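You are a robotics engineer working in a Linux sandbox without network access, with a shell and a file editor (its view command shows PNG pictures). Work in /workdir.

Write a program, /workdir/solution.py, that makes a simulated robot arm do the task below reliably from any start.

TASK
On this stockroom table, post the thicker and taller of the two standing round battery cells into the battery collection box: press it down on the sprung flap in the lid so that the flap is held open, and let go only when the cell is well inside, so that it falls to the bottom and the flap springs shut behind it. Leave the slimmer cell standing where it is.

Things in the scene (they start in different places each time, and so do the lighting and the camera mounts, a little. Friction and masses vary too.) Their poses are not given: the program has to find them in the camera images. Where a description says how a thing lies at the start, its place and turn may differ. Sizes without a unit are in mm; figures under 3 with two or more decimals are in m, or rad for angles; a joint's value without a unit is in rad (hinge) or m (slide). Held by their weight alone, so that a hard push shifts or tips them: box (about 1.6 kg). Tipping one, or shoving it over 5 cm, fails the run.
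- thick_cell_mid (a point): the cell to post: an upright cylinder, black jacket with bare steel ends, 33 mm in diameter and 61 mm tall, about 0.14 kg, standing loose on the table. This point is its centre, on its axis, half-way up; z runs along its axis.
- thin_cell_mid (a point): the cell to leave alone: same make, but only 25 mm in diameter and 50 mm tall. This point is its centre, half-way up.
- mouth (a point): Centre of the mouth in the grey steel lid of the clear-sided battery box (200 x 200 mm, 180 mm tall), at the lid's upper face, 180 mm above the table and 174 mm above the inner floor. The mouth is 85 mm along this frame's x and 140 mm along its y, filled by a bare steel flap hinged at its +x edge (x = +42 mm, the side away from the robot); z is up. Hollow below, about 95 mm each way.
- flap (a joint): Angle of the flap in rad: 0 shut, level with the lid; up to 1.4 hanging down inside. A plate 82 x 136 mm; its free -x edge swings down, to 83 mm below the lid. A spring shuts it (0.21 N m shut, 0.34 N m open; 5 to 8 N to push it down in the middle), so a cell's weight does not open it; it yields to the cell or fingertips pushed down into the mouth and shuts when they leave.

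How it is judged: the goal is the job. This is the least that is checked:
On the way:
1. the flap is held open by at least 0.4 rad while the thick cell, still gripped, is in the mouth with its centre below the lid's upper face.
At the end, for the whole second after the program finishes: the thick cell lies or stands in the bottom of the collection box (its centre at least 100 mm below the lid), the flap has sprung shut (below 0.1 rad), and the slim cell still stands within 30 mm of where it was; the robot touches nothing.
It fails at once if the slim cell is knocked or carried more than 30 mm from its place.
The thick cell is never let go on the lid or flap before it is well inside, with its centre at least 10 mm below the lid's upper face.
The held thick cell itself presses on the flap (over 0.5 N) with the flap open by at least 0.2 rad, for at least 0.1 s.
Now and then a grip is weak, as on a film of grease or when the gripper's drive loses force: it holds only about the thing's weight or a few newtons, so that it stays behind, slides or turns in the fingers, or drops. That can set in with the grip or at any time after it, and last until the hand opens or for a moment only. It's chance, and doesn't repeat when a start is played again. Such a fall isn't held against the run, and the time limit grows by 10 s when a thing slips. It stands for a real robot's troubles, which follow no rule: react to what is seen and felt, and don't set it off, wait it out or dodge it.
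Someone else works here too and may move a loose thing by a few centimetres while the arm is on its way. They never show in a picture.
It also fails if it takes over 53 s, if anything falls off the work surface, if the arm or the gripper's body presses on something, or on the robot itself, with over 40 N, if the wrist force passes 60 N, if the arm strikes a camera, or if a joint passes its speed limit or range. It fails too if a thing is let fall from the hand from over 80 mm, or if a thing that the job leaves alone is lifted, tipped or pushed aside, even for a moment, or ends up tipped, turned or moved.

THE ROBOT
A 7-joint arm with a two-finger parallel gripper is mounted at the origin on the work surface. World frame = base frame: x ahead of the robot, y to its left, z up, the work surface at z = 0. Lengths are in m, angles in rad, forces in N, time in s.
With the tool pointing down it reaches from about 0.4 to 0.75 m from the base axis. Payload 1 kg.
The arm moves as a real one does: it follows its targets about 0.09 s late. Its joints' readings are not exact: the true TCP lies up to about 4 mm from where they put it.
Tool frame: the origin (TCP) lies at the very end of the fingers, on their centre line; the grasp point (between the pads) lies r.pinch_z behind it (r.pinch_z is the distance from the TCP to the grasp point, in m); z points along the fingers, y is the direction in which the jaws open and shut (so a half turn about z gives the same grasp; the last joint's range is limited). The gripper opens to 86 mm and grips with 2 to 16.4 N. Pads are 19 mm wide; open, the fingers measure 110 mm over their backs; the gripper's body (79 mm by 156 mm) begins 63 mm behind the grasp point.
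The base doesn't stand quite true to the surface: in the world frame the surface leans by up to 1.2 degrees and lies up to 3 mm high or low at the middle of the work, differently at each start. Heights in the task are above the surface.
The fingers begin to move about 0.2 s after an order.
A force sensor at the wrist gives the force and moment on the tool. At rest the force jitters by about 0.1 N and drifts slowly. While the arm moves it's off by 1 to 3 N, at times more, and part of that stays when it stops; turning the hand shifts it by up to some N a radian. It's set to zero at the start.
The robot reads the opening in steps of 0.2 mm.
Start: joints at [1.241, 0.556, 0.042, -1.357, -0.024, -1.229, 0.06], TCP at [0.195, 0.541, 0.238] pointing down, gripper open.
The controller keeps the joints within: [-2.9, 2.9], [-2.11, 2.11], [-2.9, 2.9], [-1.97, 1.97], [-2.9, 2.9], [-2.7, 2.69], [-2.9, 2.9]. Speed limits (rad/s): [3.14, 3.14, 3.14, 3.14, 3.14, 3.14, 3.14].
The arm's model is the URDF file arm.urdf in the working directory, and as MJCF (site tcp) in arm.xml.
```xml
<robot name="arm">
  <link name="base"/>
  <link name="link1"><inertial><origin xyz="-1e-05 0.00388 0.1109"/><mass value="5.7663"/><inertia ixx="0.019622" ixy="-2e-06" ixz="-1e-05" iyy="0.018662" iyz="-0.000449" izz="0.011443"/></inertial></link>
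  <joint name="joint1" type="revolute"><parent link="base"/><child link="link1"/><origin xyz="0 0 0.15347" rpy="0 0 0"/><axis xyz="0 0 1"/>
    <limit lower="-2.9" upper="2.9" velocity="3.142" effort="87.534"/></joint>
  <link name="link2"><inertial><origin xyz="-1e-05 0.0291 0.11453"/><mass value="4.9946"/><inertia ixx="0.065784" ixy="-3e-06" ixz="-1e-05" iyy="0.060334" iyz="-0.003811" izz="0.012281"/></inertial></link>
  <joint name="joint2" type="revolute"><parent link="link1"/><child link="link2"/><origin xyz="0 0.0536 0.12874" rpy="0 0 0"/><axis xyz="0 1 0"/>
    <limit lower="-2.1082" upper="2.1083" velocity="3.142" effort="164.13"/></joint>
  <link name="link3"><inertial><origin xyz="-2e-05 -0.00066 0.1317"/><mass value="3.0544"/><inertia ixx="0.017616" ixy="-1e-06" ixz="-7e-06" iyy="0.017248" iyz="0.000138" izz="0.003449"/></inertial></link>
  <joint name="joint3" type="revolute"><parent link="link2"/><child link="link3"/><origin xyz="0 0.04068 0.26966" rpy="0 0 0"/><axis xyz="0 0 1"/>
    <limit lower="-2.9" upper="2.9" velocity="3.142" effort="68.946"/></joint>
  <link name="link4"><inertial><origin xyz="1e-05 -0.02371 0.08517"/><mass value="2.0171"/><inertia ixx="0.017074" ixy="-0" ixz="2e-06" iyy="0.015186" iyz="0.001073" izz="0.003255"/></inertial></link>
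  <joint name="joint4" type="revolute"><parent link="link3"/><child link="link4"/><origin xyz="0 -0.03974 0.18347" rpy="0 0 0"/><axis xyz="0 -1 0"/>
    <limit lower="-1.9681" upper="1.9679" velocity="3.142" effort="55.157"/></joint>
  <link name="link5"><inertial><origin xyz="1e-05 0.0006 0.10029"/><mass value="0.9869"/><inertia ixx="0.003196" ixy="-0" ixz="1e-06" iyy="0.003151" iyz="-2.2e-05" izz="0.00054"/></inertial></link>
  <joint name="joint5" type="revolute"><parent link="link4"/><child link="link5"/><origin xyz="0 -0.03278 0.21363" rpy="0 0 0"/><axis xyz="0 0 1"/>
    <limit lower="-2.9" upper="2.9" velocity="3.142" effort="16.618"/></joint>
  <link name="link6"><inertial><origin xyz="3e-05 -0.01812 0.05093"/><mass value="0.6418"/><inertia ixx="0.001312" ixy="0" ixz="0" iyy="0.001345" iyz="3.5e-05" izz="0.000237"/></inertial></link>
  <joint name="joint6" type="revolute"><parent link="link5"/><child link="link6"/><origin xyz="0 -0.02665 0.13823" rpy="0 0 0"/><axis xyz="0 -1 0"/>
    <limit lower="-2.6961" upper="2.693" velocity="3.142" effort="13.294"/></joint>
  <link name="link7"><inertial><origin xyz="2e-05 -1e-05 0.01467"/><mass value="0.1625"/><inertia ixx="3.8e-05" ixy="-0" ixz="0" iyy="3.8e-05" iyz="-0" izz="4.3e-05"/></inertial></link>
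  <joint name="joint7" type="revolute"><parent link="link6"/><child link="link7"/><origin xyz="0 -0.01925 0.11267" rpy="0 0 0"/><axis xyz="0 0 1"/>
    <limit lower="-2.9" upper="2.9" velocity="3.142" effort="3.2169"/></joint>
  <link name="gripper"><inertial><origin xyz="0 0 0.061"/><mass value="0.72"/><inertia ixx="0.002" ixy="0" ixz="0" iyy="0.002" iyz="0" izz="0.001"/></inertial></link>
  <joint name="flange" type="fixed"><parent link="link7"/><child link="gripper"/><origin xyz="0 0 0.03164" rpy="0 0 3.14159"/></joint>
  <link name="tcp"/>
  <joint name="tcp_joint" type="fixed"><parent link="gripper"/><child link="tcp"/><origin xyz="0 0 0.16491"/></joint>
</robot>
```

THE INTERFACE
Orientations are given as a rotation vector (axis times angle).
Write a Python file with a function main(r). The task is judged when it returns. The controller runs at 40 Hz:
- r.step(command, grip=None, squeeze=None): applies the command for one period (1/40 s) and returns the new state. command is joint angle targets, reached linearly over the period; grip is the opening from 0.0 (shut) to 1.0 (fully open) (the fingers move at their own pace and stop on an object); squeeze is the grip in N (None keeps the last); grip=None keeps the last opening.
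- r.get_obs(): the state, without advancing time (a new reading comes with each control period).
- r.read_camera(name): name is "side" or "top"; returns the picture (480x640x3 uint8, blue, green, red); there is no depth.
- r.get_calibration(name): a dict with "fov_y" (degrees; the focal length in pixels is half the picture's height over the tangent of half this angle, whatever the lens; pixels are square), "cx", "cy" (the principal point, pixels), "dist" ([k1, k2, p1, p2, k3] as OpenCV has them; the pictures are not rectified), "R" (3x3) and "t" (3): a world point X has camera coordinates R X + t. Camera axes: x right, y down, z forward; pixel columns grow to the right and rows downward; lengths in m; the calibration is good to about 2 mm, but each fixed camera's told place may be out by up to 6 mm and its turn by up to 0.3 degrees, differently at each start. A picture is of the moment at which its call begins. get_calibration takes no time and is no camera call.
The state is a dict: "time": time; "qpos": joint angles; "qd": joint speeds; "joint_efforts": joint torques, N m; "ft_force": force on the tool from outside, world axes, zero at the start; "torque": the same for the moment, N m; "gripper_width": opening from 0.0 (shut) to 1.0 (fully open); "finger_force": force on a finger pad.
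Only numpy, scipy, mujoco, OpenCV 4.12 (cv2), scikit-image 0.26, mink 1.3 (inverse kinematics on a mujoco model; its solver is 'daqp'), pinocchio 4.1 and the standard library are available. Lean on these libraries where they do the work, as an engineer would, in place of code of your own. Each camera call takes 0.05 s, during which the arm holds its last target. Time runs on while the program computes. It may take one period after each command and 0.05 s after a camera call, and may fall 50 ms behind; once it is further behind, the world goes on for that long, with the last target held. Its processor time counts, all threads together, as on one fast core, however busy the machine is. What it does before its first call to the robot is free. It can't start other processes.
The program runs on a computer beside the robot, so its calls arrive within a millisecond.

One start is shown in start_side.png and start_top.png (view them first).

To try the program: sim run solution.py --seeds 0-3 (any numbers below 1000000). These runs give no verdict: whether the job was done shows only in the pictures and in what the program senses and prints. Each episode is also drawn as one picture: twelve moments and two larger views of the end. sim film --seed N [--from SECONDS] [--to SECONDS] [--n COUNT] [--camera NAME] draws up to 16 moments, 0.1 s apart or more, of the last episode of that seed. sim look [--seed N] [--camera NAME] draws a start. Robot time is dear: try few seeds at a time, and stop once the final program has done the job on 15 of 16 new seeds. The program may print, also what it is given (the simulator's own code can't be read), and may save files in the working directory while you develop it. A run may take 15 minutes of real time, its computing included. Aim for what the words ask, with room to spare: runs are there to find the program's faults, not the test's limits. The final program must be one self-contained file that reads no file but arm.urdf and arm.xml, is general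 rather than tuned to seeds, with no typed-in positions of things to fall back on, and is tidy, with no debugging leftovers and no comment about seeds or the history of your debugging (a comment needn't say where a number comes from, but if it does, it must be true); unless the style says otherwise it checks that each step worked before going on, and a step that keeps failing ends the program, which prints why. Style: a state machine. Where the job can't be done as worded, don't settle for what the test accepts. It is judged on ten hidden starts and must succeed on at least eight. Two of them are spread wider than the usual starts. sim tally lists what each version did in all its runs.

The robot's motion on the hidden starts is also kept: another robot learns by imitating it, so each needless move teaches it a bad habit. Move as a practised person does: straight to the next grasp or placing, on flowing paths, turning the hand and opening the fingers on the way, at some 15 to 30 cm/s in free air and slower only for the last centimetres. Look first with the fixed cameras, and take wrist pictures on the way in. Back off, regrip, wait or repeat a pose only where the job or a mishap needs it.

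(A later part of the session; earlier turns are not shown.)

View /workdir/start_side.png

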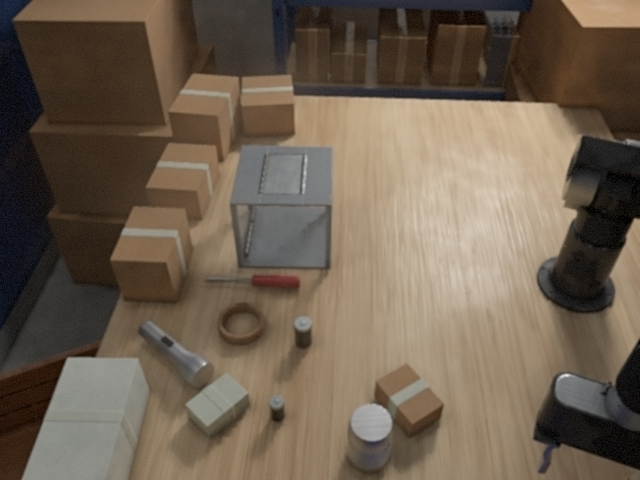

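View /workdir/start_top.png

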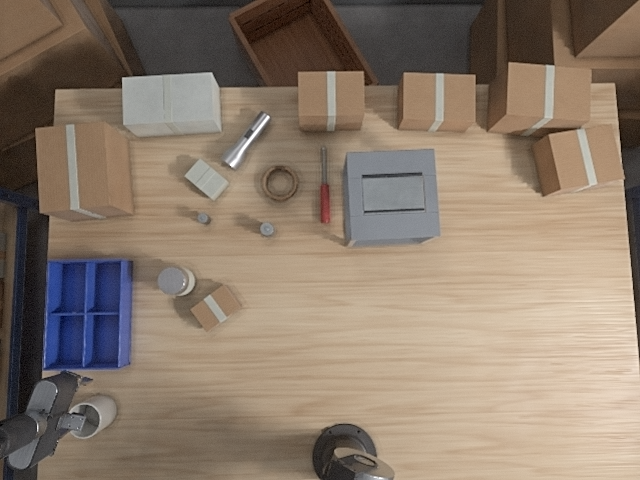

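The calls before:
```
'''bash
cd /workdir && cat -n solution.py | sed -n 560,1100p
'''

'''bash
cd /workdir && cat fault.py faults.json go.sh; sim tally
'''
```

```text
   560	    """Moves the hand (x, y, z, yaw, roll, pitch) as a sum of smooth strokes. Strokes may overlap,
   561	    which rounds the corners and lets a correction be added on the way."""
   562	
   563	    def __init__(self, robot, kinematics):
   564	        self.robot, self.kinematics = robot, kinematics
   565	        self.state = robot.get_obs()
   566	        self.joints = np.array(self.state["qpos"])
   567	        self.origin, self.strokes, self.clock = kinematics.pose(self.joints), [], 0.0
   568	        self.opening = FULL_OPENING
   569	        self.wrenches, self.pad_forces = deque(maxlen=8), deque(maxlen=8)
   570	
   571	    def pose_at(self, time):
   572	        return self.origin + sum(s.change * progress(s, time) for s in self.strokes)
   573	
   574	    @property
   575	    def goal(self):
   576	        return self.origin + sum(s.change for s in self.strokes)
   577	
   578	    @property
   579	    def time_left(self):
   580	        return max([s.start + s.duration - self.clock for s in self.strokes] + [0.0])
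   581	
   582	    @property
   583	    def height(self):
   584	        """Of the fingertips, as the joints report it."""
   585	        return self.kinematics.pose(self.state["qpos"])[Z]
   586	
   587	    @property
   588	    def width(self):
   589	        return self.state["gripper_width"] * FULL_OPENING
   590	
   591	    def wrench(self, readings=2):
   592	        """Force and moment at the wrist, averaged over the last readings."""
   593	        return np.mean(list(self.wrenches)[-readings:], axis=0)
   594	
   595	    def move(self, speed=FAST, delay=0.0, xy=None, z=None, yaw=None, pitch=None):
   596	        """Add a stroke that takes the named coordinates to new goals. Returns the time until it ends."""
   597	        goal = self.goal
   598	        for index, value in ((slice(X, Z), xy), (Z, z), (YAW, yaw), (ROLL, 0.0), (PITCH, pitch)):
   599	            if value is not None:
   600	                goal[index] = value
   601	        change = goal - self.goal
   602	        length, turn = np.linalg.norm(change[:YAW]), np.linalg.norm(change[YAW:])
   603	        if max(length, turn) < 1e-6:
   604	            return 0.0
   605	        ramp = np.clip(np.sqrt(max(length / 0.6, turn / 3.0)), 0.1, 0.45)
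   606	        duration = max(length / speed, turn / TURN_RATE, ramp) + ramp
   607	        self.strokes.append(Stroke(self.clock + delay, duration, ramp, change))
   608	        return delay + duration
   609	
   610	    def brake(self, ramp=0.15):
   611	        """Drop the planned strokes and come smoothly to rest."""
   612	        pose = self.pose_at(self.clock)
   613	        change = (pose - self.pose_at(self.clock - PERIOD)) / PERIOD * ramp
   614	        self.origin, self.strokes = pose - change / 2, [Stroke(self.clock - ramp, 2 * ramp, ramp, change)]
   615	
   616	    def halt(self):
   617	        """Stop at once where the hand is now, on meeting something."""
   618	        pose = self.kinematics.pose(self.state["qpos"])
   619	        self.origin, self.strokes = np.r_[pose[:YAW], self.pose_at(self.clock)[YAW:]], []
   620	
   621	    def step(self, lead=0.0):
   622	        self.clock += PERIOD
   623	        change = self.kinematics.solve(self.pose_at(self.clock + lead), self.joints)[0] - self.joints
   624	        self.joints = self.joints + change / max(1.0, abs(change).max() / (JOINT_RATE * PERIOD))
   625	        self.state = self.robot.step(self.joints, grip=self.opening / FULL_OPENING, squeeze=SQUEEZE)
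   626	        self.wrenches.append(np.concatenate([self.state["ft_force"], self.state["torque"]]))
   627	        self.pad_forces.append(self.state["finger_force"])
   628	
   629	    def run(self, seconds=None, until=lambda: None):
   630	        """Go on for some seconds, or to the end of the strokes. If until() cuts it short, return its value."""
   631	        for _ in range(round((self.time_left if seconds is None else seconds) / PERIOD)):
   632	            self.step()
   633	            event = until()
   634	            if event:
   635	                return event
   636	        return None
   637	
   638	    def look(self, name, camera):
   639	        """Take a picture. The target stands still meanwhile, so it is first set a little ahead."""
   640	        if self.time_left > 0:
   641	            self.step(lead=PICTURE_TIME / 2)
   642	            self.clock += PICTURE_TIME
   643	        return Picture(name, camera, self.robot.read_camera(name))
   644	
   645	
   646	# ---------------------------------------------------------------- the job
   647	
   648	MAX_TRIES = 6
   649	GRIP_DEPTH = 0.022  # fingertips below the cell's upper end
   650	OVERHANG = THICK.height - GRIP_DEPTH
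   651	GRASP_OPENING, RELEASE_OPENING = 0.064, 0.046
   652	TRAVEL_HEIGHT, LID_CLEARANCE = 0.14, 0.028
   653	LAST_LOOK = 0.077  # fingertips above the grasp: from here the hand can still stop above the cell
   654	POST_DEPTH = 0.060  # fingertips below the lid; the gripper's body begins 74 mm behind them
   655	# Places along the mouth's x. The cell enters toward the flap's free edge, where it yields most easily.
   656	# The hand ends nearer the hinge so that the fingertips stay on the flap's face: if its edge gets past
   657	# them, it wedges against the pads and the box comes up with the hand.
   658	ENTRY_X, RELEASE_X, EXIT_X = -0.011, -0.002, 0.003
   659	
   660	Grasp = namedtuple("Grasp", "pose width opening")  # width: of the cell between the pads
   661	
   662	
   663	def across(pose):
   664	    return Grasp(pose, 2 * THICK.radius, GRASP_OPENING)
   665	
   666	
   667	def by_ends(pose):
   668	    return Grasp(pose, THICK.height, FULL_OPENING)
   669	
   670	
   671	class Job:
   672	    """The state machine. Each state is a method that does one step, checks it and returns the next.
   673	
   674	    survey > reach > grip > carry > press > release > withdraw > check; after a mishap also
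   675	    search (the cell is lost), set_down (it is held badly or at a slant), lay_down (it lies
   676	    against something) and poke (something sticks in the flap).
   677	    """
   678	
   679	    def __init__(self, robot, kinematics):
   680	        self.robot, self.kinematics = robot, kinematics
   681	        self.arm = Arm(robot, kinematics)
   682	        self.home = self.arm.goal
   683	        self.scene = None
   684	        self.grasp = None
   685	        self.empty_box = None  # side picture from just before the cell goes in
   686	        self.trouble = ""
   687	
   688	    def run(self):
   689	        state, visits = self.survey, Counter()
   690	        while state:
   691	            visits[state] += 1
   692	            if visits[state] > MAX_TRIES:
   693	                raise Failure(f"{MAX_TRIES} tries at '{state.__name__}' were not enough; last, {self.trouble}")
   694	            state = state()
   695	
   696	    # -- helpers
   697	
   698	    def mishap(self, trouble, remedy):
   699	        self.trouble = trouble
   700	        print(f"{self.arm.state['time']:.1f} s: {trouble}")
   701	        self.arm.brake()
   702	        return remedy
   703	
   704	    def look(self, name):
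   705	        return self.arm.look(name, self.scene.cameras[name])
   706	
   707	    def see_cell(self):
   708	        """Follow the cells with the side camera, or with the top one if that does not show the thick one."""
   709	        scene = self.scene
   710	        names = ("side", "top") if scene.cameras["side"].shows(scene.cell, 5) else ("top", "side")
   711	        return any(scene.follow_cells(self.look(name)) for name in names)
   712	
   713	    def cell_lost(self):
   714	        return self.arm.width < self.grasp.width - 0.004
   715	
   716	    def grip_weak(self):
   717	        """Whether the pads have lost their force for longer than a moment."""
   718	        return max(self.arm.pad_forces) < 0.6 * SQUEEZE
   719	
   720	    def watch_grip(self):
   721	        if self.cell_lost():
   722	            return self.mishap("the cell slipped out of the fingers", self.search)
   723	        if self.grip_weak():
   724	            return self.mishap("the grip went weak", self.set_down)
   725	        return None
   726	
   727	    def in_mouth(self, x):
   728	        return (self.scene.mouth + x * heading(self.scene.box_yaw))[:Z]
   729	
   730	    def above_lid(self):
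   731	        return self.arm.height - self.scene.mouth[Z]
   732	
   733	    def rise(self, z):
   734	        """Start going up. On reversing, the joints' friction pulls the hand toward the base, which a
   735	        small outward stroke makes up for. Returns the time the rise takes."""
   736	        arm = self.arm
   737	        arm.move(xy=(arm.goal[:YAW] + 0.004 * heading(bearing(arm.goal)))[:Z])
   738	        return arm.move(z=z)
   739	
   740	    def travel_height(self, pose, hang):
   741	        """Fingertip height for the way to a pose, with something hanging below them by `hang`."""
   742	        here = self.arm.goal
   743	        if distance(pose - here) < 0.015 and np.all(abs(pose - here)[YAW:] < 0.15):
   744	            return here[Z]
   745	        margin = 0.25 if max(abs(pose[PITCH]), abs(here[PITCH])) > 0.1 else 0.06
   746	        passes_box = self.scene.beside_box(np.linspace(here[:YAW], pose[:YAW], 30)).min() < margin
   747	        floor = self.scene.mouth[Z] + LID_CLEARANCE if passes_box else TRAVEL_HEIGHT
   748	        return max(floor + hang, pose[Z] + 0.05)
   749	
   750	    def go_over(self, pose, z):
   751	        """Start for the point at height z over a pose, rising first if need be. Returns the time it takes."""
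   752	        arm = self.arm
   753	        delay = 0.0
   754	        if z > arm.goal[Z] + 0.005:
   755	            box_is_near = self.scene.beside_box(arm.goal[:YAW]) < 0.09
   756	            delay = self.rise(z) * (0.7 if box_is_near else 0.45)
   757	        arm.move(delay=delay, xy=pose[:Z], z=z, yaw=pose[YAW], pitch=pose[PITCH])
   758	        return arm.time_left
   759	
   760	    def cheapest(self, poses, costs, hang=0.0):
   761	        """Index of the cheapest of some hand poses that the arm can get to."""
   762	        arm = self.arm
   763	        for index in np.argsort(costs)[:20]:
   764	            pose = poses[index]
   765	            if np.isinf(costs[index]):
   766	                break
   767	            if not pose[PITCH] and 0.38 < distance(pose) < 0.74:
   768	                return index
   769	            over = np.r_[pose[:Z], self.travel_height(pose, hang), pose[YAW:]]
   770	            risen = np.r_[arm.goal[:Z], over[Z], arm.goal[YAW:]]
   771	            if self.kinematics.can_follow([arm.goal, risen, over, pose], arm.joints):
   772	                return index
   773	        raise Failure("the hand cannot get at the cell without striking something")
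   774	
   775	    def hides_cell(self, poses):
   776	        """A cost for hand poses that put a finger, or the housing, between the side camera and the cell."""
   777	        angle = poses[:, YAW] - bearing((self.scene.cameras["side"].position - poses[:, :YAW]).T)
   778	        return np.maximum(abs(np.sin(angle)) - 0.6, 0) + 0.2 * (np.cos(angle) < 0)
   779	
   780	    def plan_grasp(self):
   781	        """A grasp that is clear of the cell's neighbours and takes little turning."""
   782	        scene, now = self.scene, self.arm.goal[YAW]
   783	
   784	        def usable(yaws):
   785	            return [yaw for yaw in yaws if abs(yaw - bearing(scene.cell)) < 2.4]
   786	
   787	        if scene.standing:
   788	            tip = scene.cell + UP * (THICK.height / 2 - GRIP_DEPTH)
   789	            pitches = (0.0, -0.4, 0.4) if scene.beside_box(tip) < 0.04 else (0.0,)  # to lean away from the box
   790	            poses = np.array([[*tip, yaw, 0, pitch] for yaw in usable(now + span(np.pi, 0.1)) for pitch in pitches])
   791	            grasps = [across(pose) for pose in poses]
   792	            costs = self.hides_cell(poses) + 0.2 * abs(poses[:, YAW] - scene.box_yaw) + 20 * abs(poses[:, PITCH])
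   793	        else:
   794	            def leaning(yaws, pitches):
   795	                return [np.r_[scene.cell + 0.003 * np.sign(pitch) * heading(yaw) - 0.004 * UP, yaw, 0, pitch]
   796	                        for yaw in usable(yaws) for pitch in pitches]
   797	
   798	            # The hand leans over the end that is to be the upper one, so that a quarter turn about the
   799	            # jaws' axis stands the cell up with the hand still clear of the table. A cell that lies
   800	            # against something can only be taken by its ends, and has to be laid down in the open first.
   801	            yaws = bearing(scene.axis) + span(2 * np.pi, np.pi)
   802	            grasps = ([across(pose) for pose in leaning(yaws, (-0.7, -0.5, 0.55, 0.7))]
   803	                      + [by_ends(pose) for pose in leaning(yaws + np.pi / 2, (-0.5, 0.0, 0.5))])
   804	            poses = np.array([grasp.pose for grasp in grasps])
   805	            costs = np.array([8.0 if g.width == THICK.height else 5 * (0.7 - abs(g.pose[PITCH])) for g in grasps])
   806	        crowding = scene.crowding(np.concatenate([hand_points(g.pose[None], g.opening) for g in grasps]))
   807	        return grasps[self.cheapest(poses, costs + crowding + 0.5 * abs(poses[:, YAW] - now))]
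   808	
   809	    def plan_set_down(self, pitch, height, yaws):
   810	        """A hand pose, at a height over a clear and well seen part of the table nearby, with one of
   811	        the yaws that yaws(place) gives."""
   812	        scene, here, side = self.scene, self.arm.goal, self.scene.cameras["side"]
   813	        places = [here[:YAW] * (1, 1, 0)] + [radius * heading(angle) for radius in np.arange(0.42, 0.67, 0.04)
   814	                                             for angle in span(0.8, 0.08)]
   815	        places = [p for p in places if 0.39 < distance(p) < 0.72 and side.shows(p, 15)
   816	                  and scene.beside_box(p) > (0.06 if height > THICK.radius else 0.11)]
   817	        poses = np.array([[*p[:Z], scene.table(p) + height, yaw, 0, pitch] for p in places for yaw in yaws(p)])
   818	        foot = np.array([radius * heading(a) + (0.01 - height) * UP
   819	                         for radius in (0.01, 0.03, 0.05) for a in np.arange(8) * np.pi / 4])
   820	        points = np.concatenate([hand_points(poses, self.grasp.opening), poses[:, None, :YAW] + foot], axis=1)
   821	        unseen = np.array([any(scene.behind_box(side, pose[:YAW], z) for z in (0.1, LID_HEIGHT)) for pose in poses])
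   822	        way = 10 * distance(poses - here) + 0.5 * abs(poses[:, YAW] - here[YAW])
   823	        return poses[self.cheapest(poses, way + scene.crowding(points) + 2 * self.hides_cell(poses) + 3 * unseen, OVERHANG)]
   824	
   825	    def lower_onto_table(self, pose, lowest):
   826	        """Carry the cell to a pose and feel for the table, down to the lowest fingertip height, then
   827	        let go. False if the cell is lost on the way."""
   828	        arm = self.arm
   829	        self.go_over(pose, self.travel_height(pose, OVERHANG))
   830	        arm.move(delay=max(arm.time_left - 0.3, 0), z=min(arm.goal[Z], pose[Z] + 0.02))
   831	        if self.cell_lost() or arm.run(until=self.cell_lost):
   832	            return False
   833	        free = arm.wrench(3)
   834	        arm.move(FEELING, z=self.scene.table(pose) + lowest)
   835	        if arm.run(until=lambda: arm.wrench(1)[Z] - free[Z] > 4):
   836	            arm.halt()
   837	        arm.opening = self.grasp.opening
   838	        arm.run(0.45)
   839	        return True
   840	
   841	    # -- states
   842	
   843	    def survey(self):
   844	        """Find the cells and the box."""
   845	        pictures = {name: self.arm.look(name, Camera(self.robot.get_calibration(name))) for name in CAMERAS}
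   846	        self.scene = Scene(pictures, self.kinematics.balls(self.arm.joints))
   847	        return self.reach
   848	
   849	    def reach(self):
   850	        """Bring the open fingers down around the cell, watching on the way whether it is moved."""
   851	        arm, scene = self.arm, self.scene
   852	        self.grasp = self.plan_grasp()
   853	        arm.opening = self.grasp.opening
   854	        if self.go_over(self.grasp.pose, self.travel_height(self.grasp.pose, 0.0)) > 1.2 and scene.standing:
   855	            arm.run(arm.time_left - 0.75)
   856	            scene.follow_cells(self.look("top"))
   857	            self.grasp = self.plan_grasp()
   858	            self.go_over(self.grasp.pose, self.travel_height(self.grasp.pose, 0.0))
   859	        arm.run(arm.time_left - 0.35)
   860	        free, last_look = arm.wrench(8), self.grasp.pose[Z] + LAST_LOOK
   861	        from_high = arm.goal[Z] > last_look
   862	        arm.move(NEAR if scene.standing else PRESSING, z=self.grasp.pose[Z])
   863	
   864	        def bumped():
   865	            return arm.wrench(1)[Z] - free[Z] > 7
   866	
   867	        if from_high:
   868	            arm.run(until=lambda: bumped() or arm.pose_at(arm.clock)[Z] < last_look)
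   869	        if from_high and not bumped():
   870	            cell, slim = scene.cell, scene.slim
   871	            self.see_cell()
   872	            if scene.cell is not cell or (scene.slim is not slim and distance(scene.slim - cell) < 0.1):
   873	                arm.brake()
   874	                planned, self.grasp = self.grasp.pose, self.plan_grasp()
   875	                if planned[PITCH] or self.grasp.pose[PITCH] or abs(self.grasp.pose[YAW] - planned[YAW]) > 0.7:
   876	                    arm.run()
   877	                    return self.mishap("the cell has moved and needs another grasp", self.reach)
   878	                over = arm.move(NEAR, xy=self.grasp.pose[:Z], yaw=self.grasp.pose[YAW])
   879	                arm.move(NEAR, delay=max(over - 0.25, 0), z=self.grasp.pose[Z])
   880	        if bumped() or arm.run(arm.time_left - 0.1, until=bumped):
   881	            arm.halt()
   882	            return self.mishap("the hand came down on something", self.search)
   883	        return self.grip
   884	
   885	    def grip(self):
   886	        """Shut the fingers, check on the box meanwhile, and check what they hold."""
   887	        arm, width = self.arm, self.grasp.width
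   888	        arm.opening = 0.0
   889	        arm.run(0.1)
   890	        self.scene.follow_box(self.look("top"))
   891	
   892	        def holds_cell():
   893	            return abs(arm.width / width - 1) < 0.05
   894	
   895	        arm.run(0.8, until=lambda: holds_cell() and arm.state["finger_force"] > 0.9 * SQUEEZE)
   896	        if not holds_cell():
   897	            return self.mishap(f"the fingers shut to {arm.width * 1000:.0f} mm, not on the thick cell", self.search)
   898	        if self.grip_weak():
   899	            arm.opening = self.grasp.opening
   900	            arm.run(0.4)
   901	            return self.mishap("the fingers did not grip firmly", self.grip)
   902	        if self.scene.standing and not self.grasp.pose[PITCH]:
   903	            return self.carry
   904	        return self.lay_down if width == THICK.height else self.set_down
   905	
   906	    def carry(self):
   907	        """Take the cell over the mouth, the jaws along its long side."""
   908	        arm, scene = self.arm, self.scene
   909	        yaws = [yaw for yaw in scene.box_yaw + span(np.pi, np.pi) if abs(yaw - bearing(scene.mouth)) < 2.3]
   910	        yaw = min(yaws, key=lambda yaw: abs(yaw - arm.goal[YAW]))
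   911	        self.go_over(np.r_[self.in_mouth(ENTRY_X), 0, yaw, 0, 0], scene.mouth[Z] + LID_CLEARANCE + OVERHANG)
   912	        remedy = arm.run(arm.time_left - 0.45, until=self.watch_grip)
   913	        if remedy:
   914	            return remedy
   915	        self.empty_box = self.look("side")
   916	        yaw -= scene.box_yaw
   917	        if scene.follow_box(self.empty_box):
   918	            arm.move(xy=self.in_mouth(ENTRY_X), yaw=yaw + scene.box_yaw)
   919	        return arm.run(arm.time_left - 0.25, until=self.watch_grip) or self.press
   920	
   921	    def press(self):
   922	        """Push the flap open with the cell until the cell is deep inside."""
   923	        arm, scene = self.arm, self.scene
   924	        free = arm.wrench(8)
   925	        arm.move(PRESSING, z=scene.mouth[Z] - POST_DEPTH)
   926	        arm.move(0.02, delay=0.9, xy=self.in_mouth(RELEASE_X))
   927	        opened = False
   928	
   929	        def watch():
   930	            nonlocal opened
   931	            felt, height = arm.wrench() - free, self.above_lid()
   932	            # The flap, once well open, pushes the cell away from the hinge, which bends the wrist.
   933	            opened = opened or (height < 0.02 and felt[3:] @ scene.box_axes()[Y] > 0.36)
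   934	            if np.linalg.norm(felt[:3]) > 18:
   935	                arm.halt()
   936	                if height < 0.015 - POST_DEPTH:
   937	                    return self.mishap("the hand met the lid", self.release)
   938	                return self.mishap("the cell met something hard instead of the flap", self.carry)
   939	            if opened and (height < 0.005 or self.cell_lost()):
   940	                return None  # the cell is in the mouth: whatever the grip does now, it has to go through
   941	            if height > OVERHANG + 0.014 and felt[Z] > 4:
   942	                return self.mishap("the cell has slid down in the fingers", self.set_down)
   943	            if height < -0.006:
   944	                return self.mishap("the cell slides up in the fingers and does not open the flap", self.set_down)
   945	            return self.watch_grip()
   946	
   947	        return arm.run(arm.time_left - 0.1, until=watch) or self.release
   948	
   949	    def release(self):
   950	        """Open the fingers enough for the cell to fall."""
   951	        arm = self.arm
   952	        arm.opening = RELEASE_OPENING
   953	        if not arm.run(1.0, until=lambda: arm.width > RELEASE_OPENING - 0.004):
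   954	            return self.mishap("the fingers did not open", self.release)
   955	        arm.run(0.075)
   956	        return self.withdraw
   957	
   958	    def withdraw(self):
   959	        """Draw the fingers out, feeling whether the flap follows them up to the lid."""
   960	        arm, scene = self.arm, self.scene
   961	        start, felt = arm.wrench(), []
   962	        arm.move(xy=self.in_mouth(EXIT_X))
   963	        arm.move(NEAR, z=scene.mouth[Z] + 0.035)
   964	
   965	        def snagged():
   966	            felt.append((self.above_lid(), arm.wrench()))
   967	            return arm.wrench()[Z] < start[Z] - 11
   968	
   969	        if arm.run(arm.time_left + 0.1, until=snagged):
   970	            return self.mishap("the fingers caught on the flap", self.poke)
   971	        pushed = [height for height, wrench in felt if np.linalg.norm((wrench - arm.wrench(4))[:3]) > 3]
   972	        if max(pushed, default=-1.0) < -0.02:
   973	            return self.mishap("the flap did not follow the fingers up", self.poke)
   974	        return self.check
   975	
   976	    def poke(self):
   977	        """Push the flap wide open with the fingertips, to free them or a cell that sticks in it."""
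   978	        arm = self.arm
   979	        start = arm.wrench()
   980	        arm.move(PRESSING, z=self.scene.mouth[Z] - POST_DEPTH + 0.004)
   981	        arm.move(0.04, delay=0.3, xy=self.in_mouth(EXIT_X + 0.007))
   982	        if arm.run(until=lambda: arm.wrench()[Z] > max(start[Z], 0) + 22):
   983	            arm.halt()
   984	        arm.run(0.2)
   985	        return self.withdraw
   986	
   987	    def check(self):
   988	        """Confirm that the cell is in the box, or at least nowhere else."""
   989	        side = self.look("side")
   990	        if self.scene.something_new_in_box(self.empty_box, side):
   991	            print("Done: the cell is in the box and the flap has shut.")
   992	        elif self.scene.find_cell([self.look("top"), side], self.kinematics.balls(self.arm.joints)):
   993	            return self.mishap("the cell is still outside the box", self.reach)
   994	        else:
   995	            print("Done: the flap has shut; the cell is not outside, but the box's frame hides it.")
   996	        return None
   997	
   998	    def search(self):
   999	        """Find the cell after a mishap, moving the arm out of the view only as far as needed."""
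  1000	        arm, scene = self.arm, self.scene
  1001	        arm.opening = self.grasp.opening
  1002	        arm.run(0.4)
  1003	        below = scene.mouth[Z] if scene.beside_box(arm.goal[:YAW]) < 0 else scene.table(arm.goal)
  1004	        if arm.goal[Z] < below + THICK.height + 0.03:
  1005	            arm.move(NEAR, z=below + THICK.height + 0.04)
  1006	        arm.run(arm.time_left + 0.1)
  1007	        here = arm.goal
  1008	        aside = np.r_[0.42 * heading(bearing(here) - 0.5), bearing(here), 0, 0]
  1009	        for lookout in (None, aside, self.home):
  1010	            if lookout is not None:
  1011	                self.go_over(lookout, scene.mouth[Z] + THICK.height + 0.03)
  1012	                arm.run(arm.time_left + 0.1)
  1013	            if self.see_cell_at_rest():
  1014	                return self.reach
  1015	        if self.empty_box and scene.something_new_in_box(self.empty_box, self.look("side")):
  1016	            raise Failure("the cell fell into the box before it had been pressed well inside")
  1017	        raise Failure("the cell slipped and is nowhere to be seen")
  1018	
  1019	    def see_cell_at_rest(self):
  1020	        """Find the cell and, if it lies, watch it until it has stopped rolling."""
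  1021	        scene, before = self.scene, None
  1022	        for _ in range(12):
  1023	            if not scene.find_cell([self.look(name) for name in CAMERAS], self.kinematics.balls(self.arm.joints)):
  1024	                return False
  1025	            if scene.standing or (before is not None and distance(scene.cell - before) < 0.002):
  1026	                break
  1027	            before = scene.cell
  1028	            self.arm.run(0.2)
  1029	        return True
  1030	
  1031	    def set_down(self):
  1032	        """Stand the held cell on the table, let go and bring the hand upright around it, to grip it anew."""
  1033	        arm, scene, held_at = self.arm, self.scene, self.grasp.pose
  1034	        arm.run(until=self.cell_lost)
  1035	        held = hand_rotation(held_at).T @ (scene.cell - held_at[:YAW])
  1036	        pitch = held_at[PITCH] - (0.0 if scene.standing else np.sign(held_at[PITCH]) * np.pi / 2)
  1037	        keep = [arm.goal[YAW]] if scene.standing else []
  1038	        pose = self.plan_set_down(pitch, OVERHANG, lambda p: keep + [bearing(p) + np.pi / 2, bearing(p) - np.pi / 2])
  1039	        if not self.lower_onto_table(pose, 0.02 if pitch else 0.004):
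  1040	            return self.mishap("the cell slipped out of the fingers", self.search)
  1041	        place = (pose[:YAW] + hand_rotation(pose) @ held)[:Z]
  1042	        scene.cell = cell = np.append(place, scene.table(place) + THICK.height / 2)
  1043	        scene.axis = UP
  1044	        arm.move(NEAR, xy=place, z=scene.table(place) + OVERHANG, pitch=0.0)
  1045	        arm.run(arm.time_left + 0.15)
  1046	        self.grasp = across(np.r_[arm.goal[:ROLL], 0.0, 0.0])
  1047	        scene.follow_cells(self.look("side"))
  1048	        return self.grip if scene.cell is cell else self.reach
  1049	
  1050	    def lay_down(self):
  1051	        """Lay the cell, held by its ends, in the open and across the arm, where it is easy to stand up."""
  1052	        self.arm.run()
  1053	        pose = self.plan_set_down(0.0, THICK.radius - 0.004, lambda p: [bearing(p)])
  1054	        if not self.lower_onto_table(pose, 0.003):
  1055	            return self.mishap("the cell slipped out of the fingers", self.search)
  1056	        self.scene.cell = pose[:YAW]
  1057	        return self.search
  1058	
  1059	
  1060	def main(r):
  1061	    kinematics = Kinematics()
  1062	    try:
  1063	        Job(r, kinematics).run()
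  1064	    except Failure as reason:
  1065	        print(f"Stopped: {reason}.")
```

```text
import sys,json,pickle,numpy as np; sys.path.insert(0,'/workdir')
import rec, solution as S
CFG=json.load(open('/workdir/faults.json'))
T={i:pickle.load(open(f'/workdir/data/s{i}.pkl','rb'))['top'][1]['t'] for i in range(16)}
K=S.Kinematics(); ORIG={k:getattr(S,k) for k in('POST_DEPTH','RELEASE_X','EXIT_X')}
run0=S.Job.run; JOB=[]
def run(self): JOB.append(self); run0(self)
S.Job.run=run
for nm in 'reach grip carry press release withdraw poke check search set_down lay_down'.split():
    def wrap(f,nm=nm):
        def g(self):
            print(f"  {self.arm.state['time']:.2f} {nm}",(self.arm.goal*[1e3,1e3,1e3,1,1,1]).round(2),self.scene.cell*1e3,self.scene.axis); self.now=nm; nm=='poke' and vars(S).update(ORIG); return f(self)
        g.__name__=nm; return g
    setattr(S.Job,nm,wrap(getattr(S.Job,nm)))
class F(rec.Rec):
    def __init__(s,r):
        super().__init__(r); t=r.get_calibration('top')['t']
        seed=min(T,key=lambda i:np.linalg.norm(T[i]-t)); s.f=CFG.get(str(seed),{}); s.t0=None; s.on=None; s.done=not s.f.get('kind'); print('fault',s.f)
        for k,v in s.f.get('set',{}).items(): setattr(S,k,v)
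    def step(s,q,grip=None,squeeze=None):
        t=s.r.get_obs()['time']; f=s.f; j=JOB[0]
        if getattr(j,'now','')=='poke': vars(S).update(ORIG)
        if getattr(j,'now','')!=f.get('state'): s.t0=None
        if not s.done and s.on is None and getattr(j,'now','')==f['state']:
            s.t0=s.t0 or t
            if t-s.t0>=f['after']: s.on=t; print('  fault on',round(t,2),K.pose(s.r.get_obs()['qpos'])[:3]*1e3)
        act=s.on is not None and not s.done
        if act:
            if f['kind']=='drop':
                if t-s.on<.15: grip=.46
                elif t-s.on>.3: s.done=True
            elif grip>0.1: s.done=True
            else: squeeze=2.
        o=super().step(q,grip,squeeze)
        if s.on and f.get('hide') and t-s.on<(.6 if f['kind']=='drop' else 99) and (not s.done or f['kind']=='drop'): o=dict(o,finger_force=16.4)
        return o
def main(r): rec.main(r,F)
{"7":{"kind":"drop","state":"carry","after":1.2,"hide":1},
 "8":{"kind":"drop","state":"press","after":0.5,"hide":1},
 "9":{"set":{"POST_DEPTH":0.067,"RELEASE_X":-0.016,"EXIT_X":-0.018}},
 "10":{"kind":"drop","state":"press","after":0.62,"hide":1}}
#!/bin/bash
# go.sh program seeds tag
sim run $1 --seeds $2 > last.txt; cat last.txt
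python3 - $3 <<'P'
import re,os,sys
seed=None
for l in open('last.txt'):
    m=re.match(r'seed (\d+):',l)
    if m: seed=m[1]
    m=re.search(r'key (\d+)',l)
    if m: os.rename(f'data/r{m[1]}.pkl',f'data/{sys.argv[1]}_{seed}.pkl')
P
version 1, probe.py: 16 runs, on seeds 0-15; peak wrist force 2 N, highest fall 0 mm, largest shift of a thing to be left alone 0 mm
version 2, explore.py: 1 runs, on seeds 7; peak wrist force 7 N, highest fall 56 mm, largest shift of a thing to be left alone 0 mm
version 3, rec.py: 16 runs, on seeds 0-15; peak wrist force 18 N, highest fall 56 mm, largest shift of a thing to be left alone 0 mm
version 4, fault.py: 8 runs, on seeds 4-7; peak wrist force 32 N, highest fall 110 mm, largest shift of a thing to be left alone 1 mm
version 5, fault.py: 4 runs, on seeds 4-7; peak wrist force 62 N, highest fall 176 mm, largest shift of a thing to be left alone 0 mm
version 6, fault.py: 4 runs, on seeds 5-8; peak wrist force 11 N, highest fall 169 mm, largest shift of a thing to be left alone 0 mm
version 7, fault.py: 4 runs, on seeds 7-10; peak wrist force 38 N, highest fall 153 mm, largest shift of a thing to be left alone 0 mm
The program as it stands hasn't run.
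```

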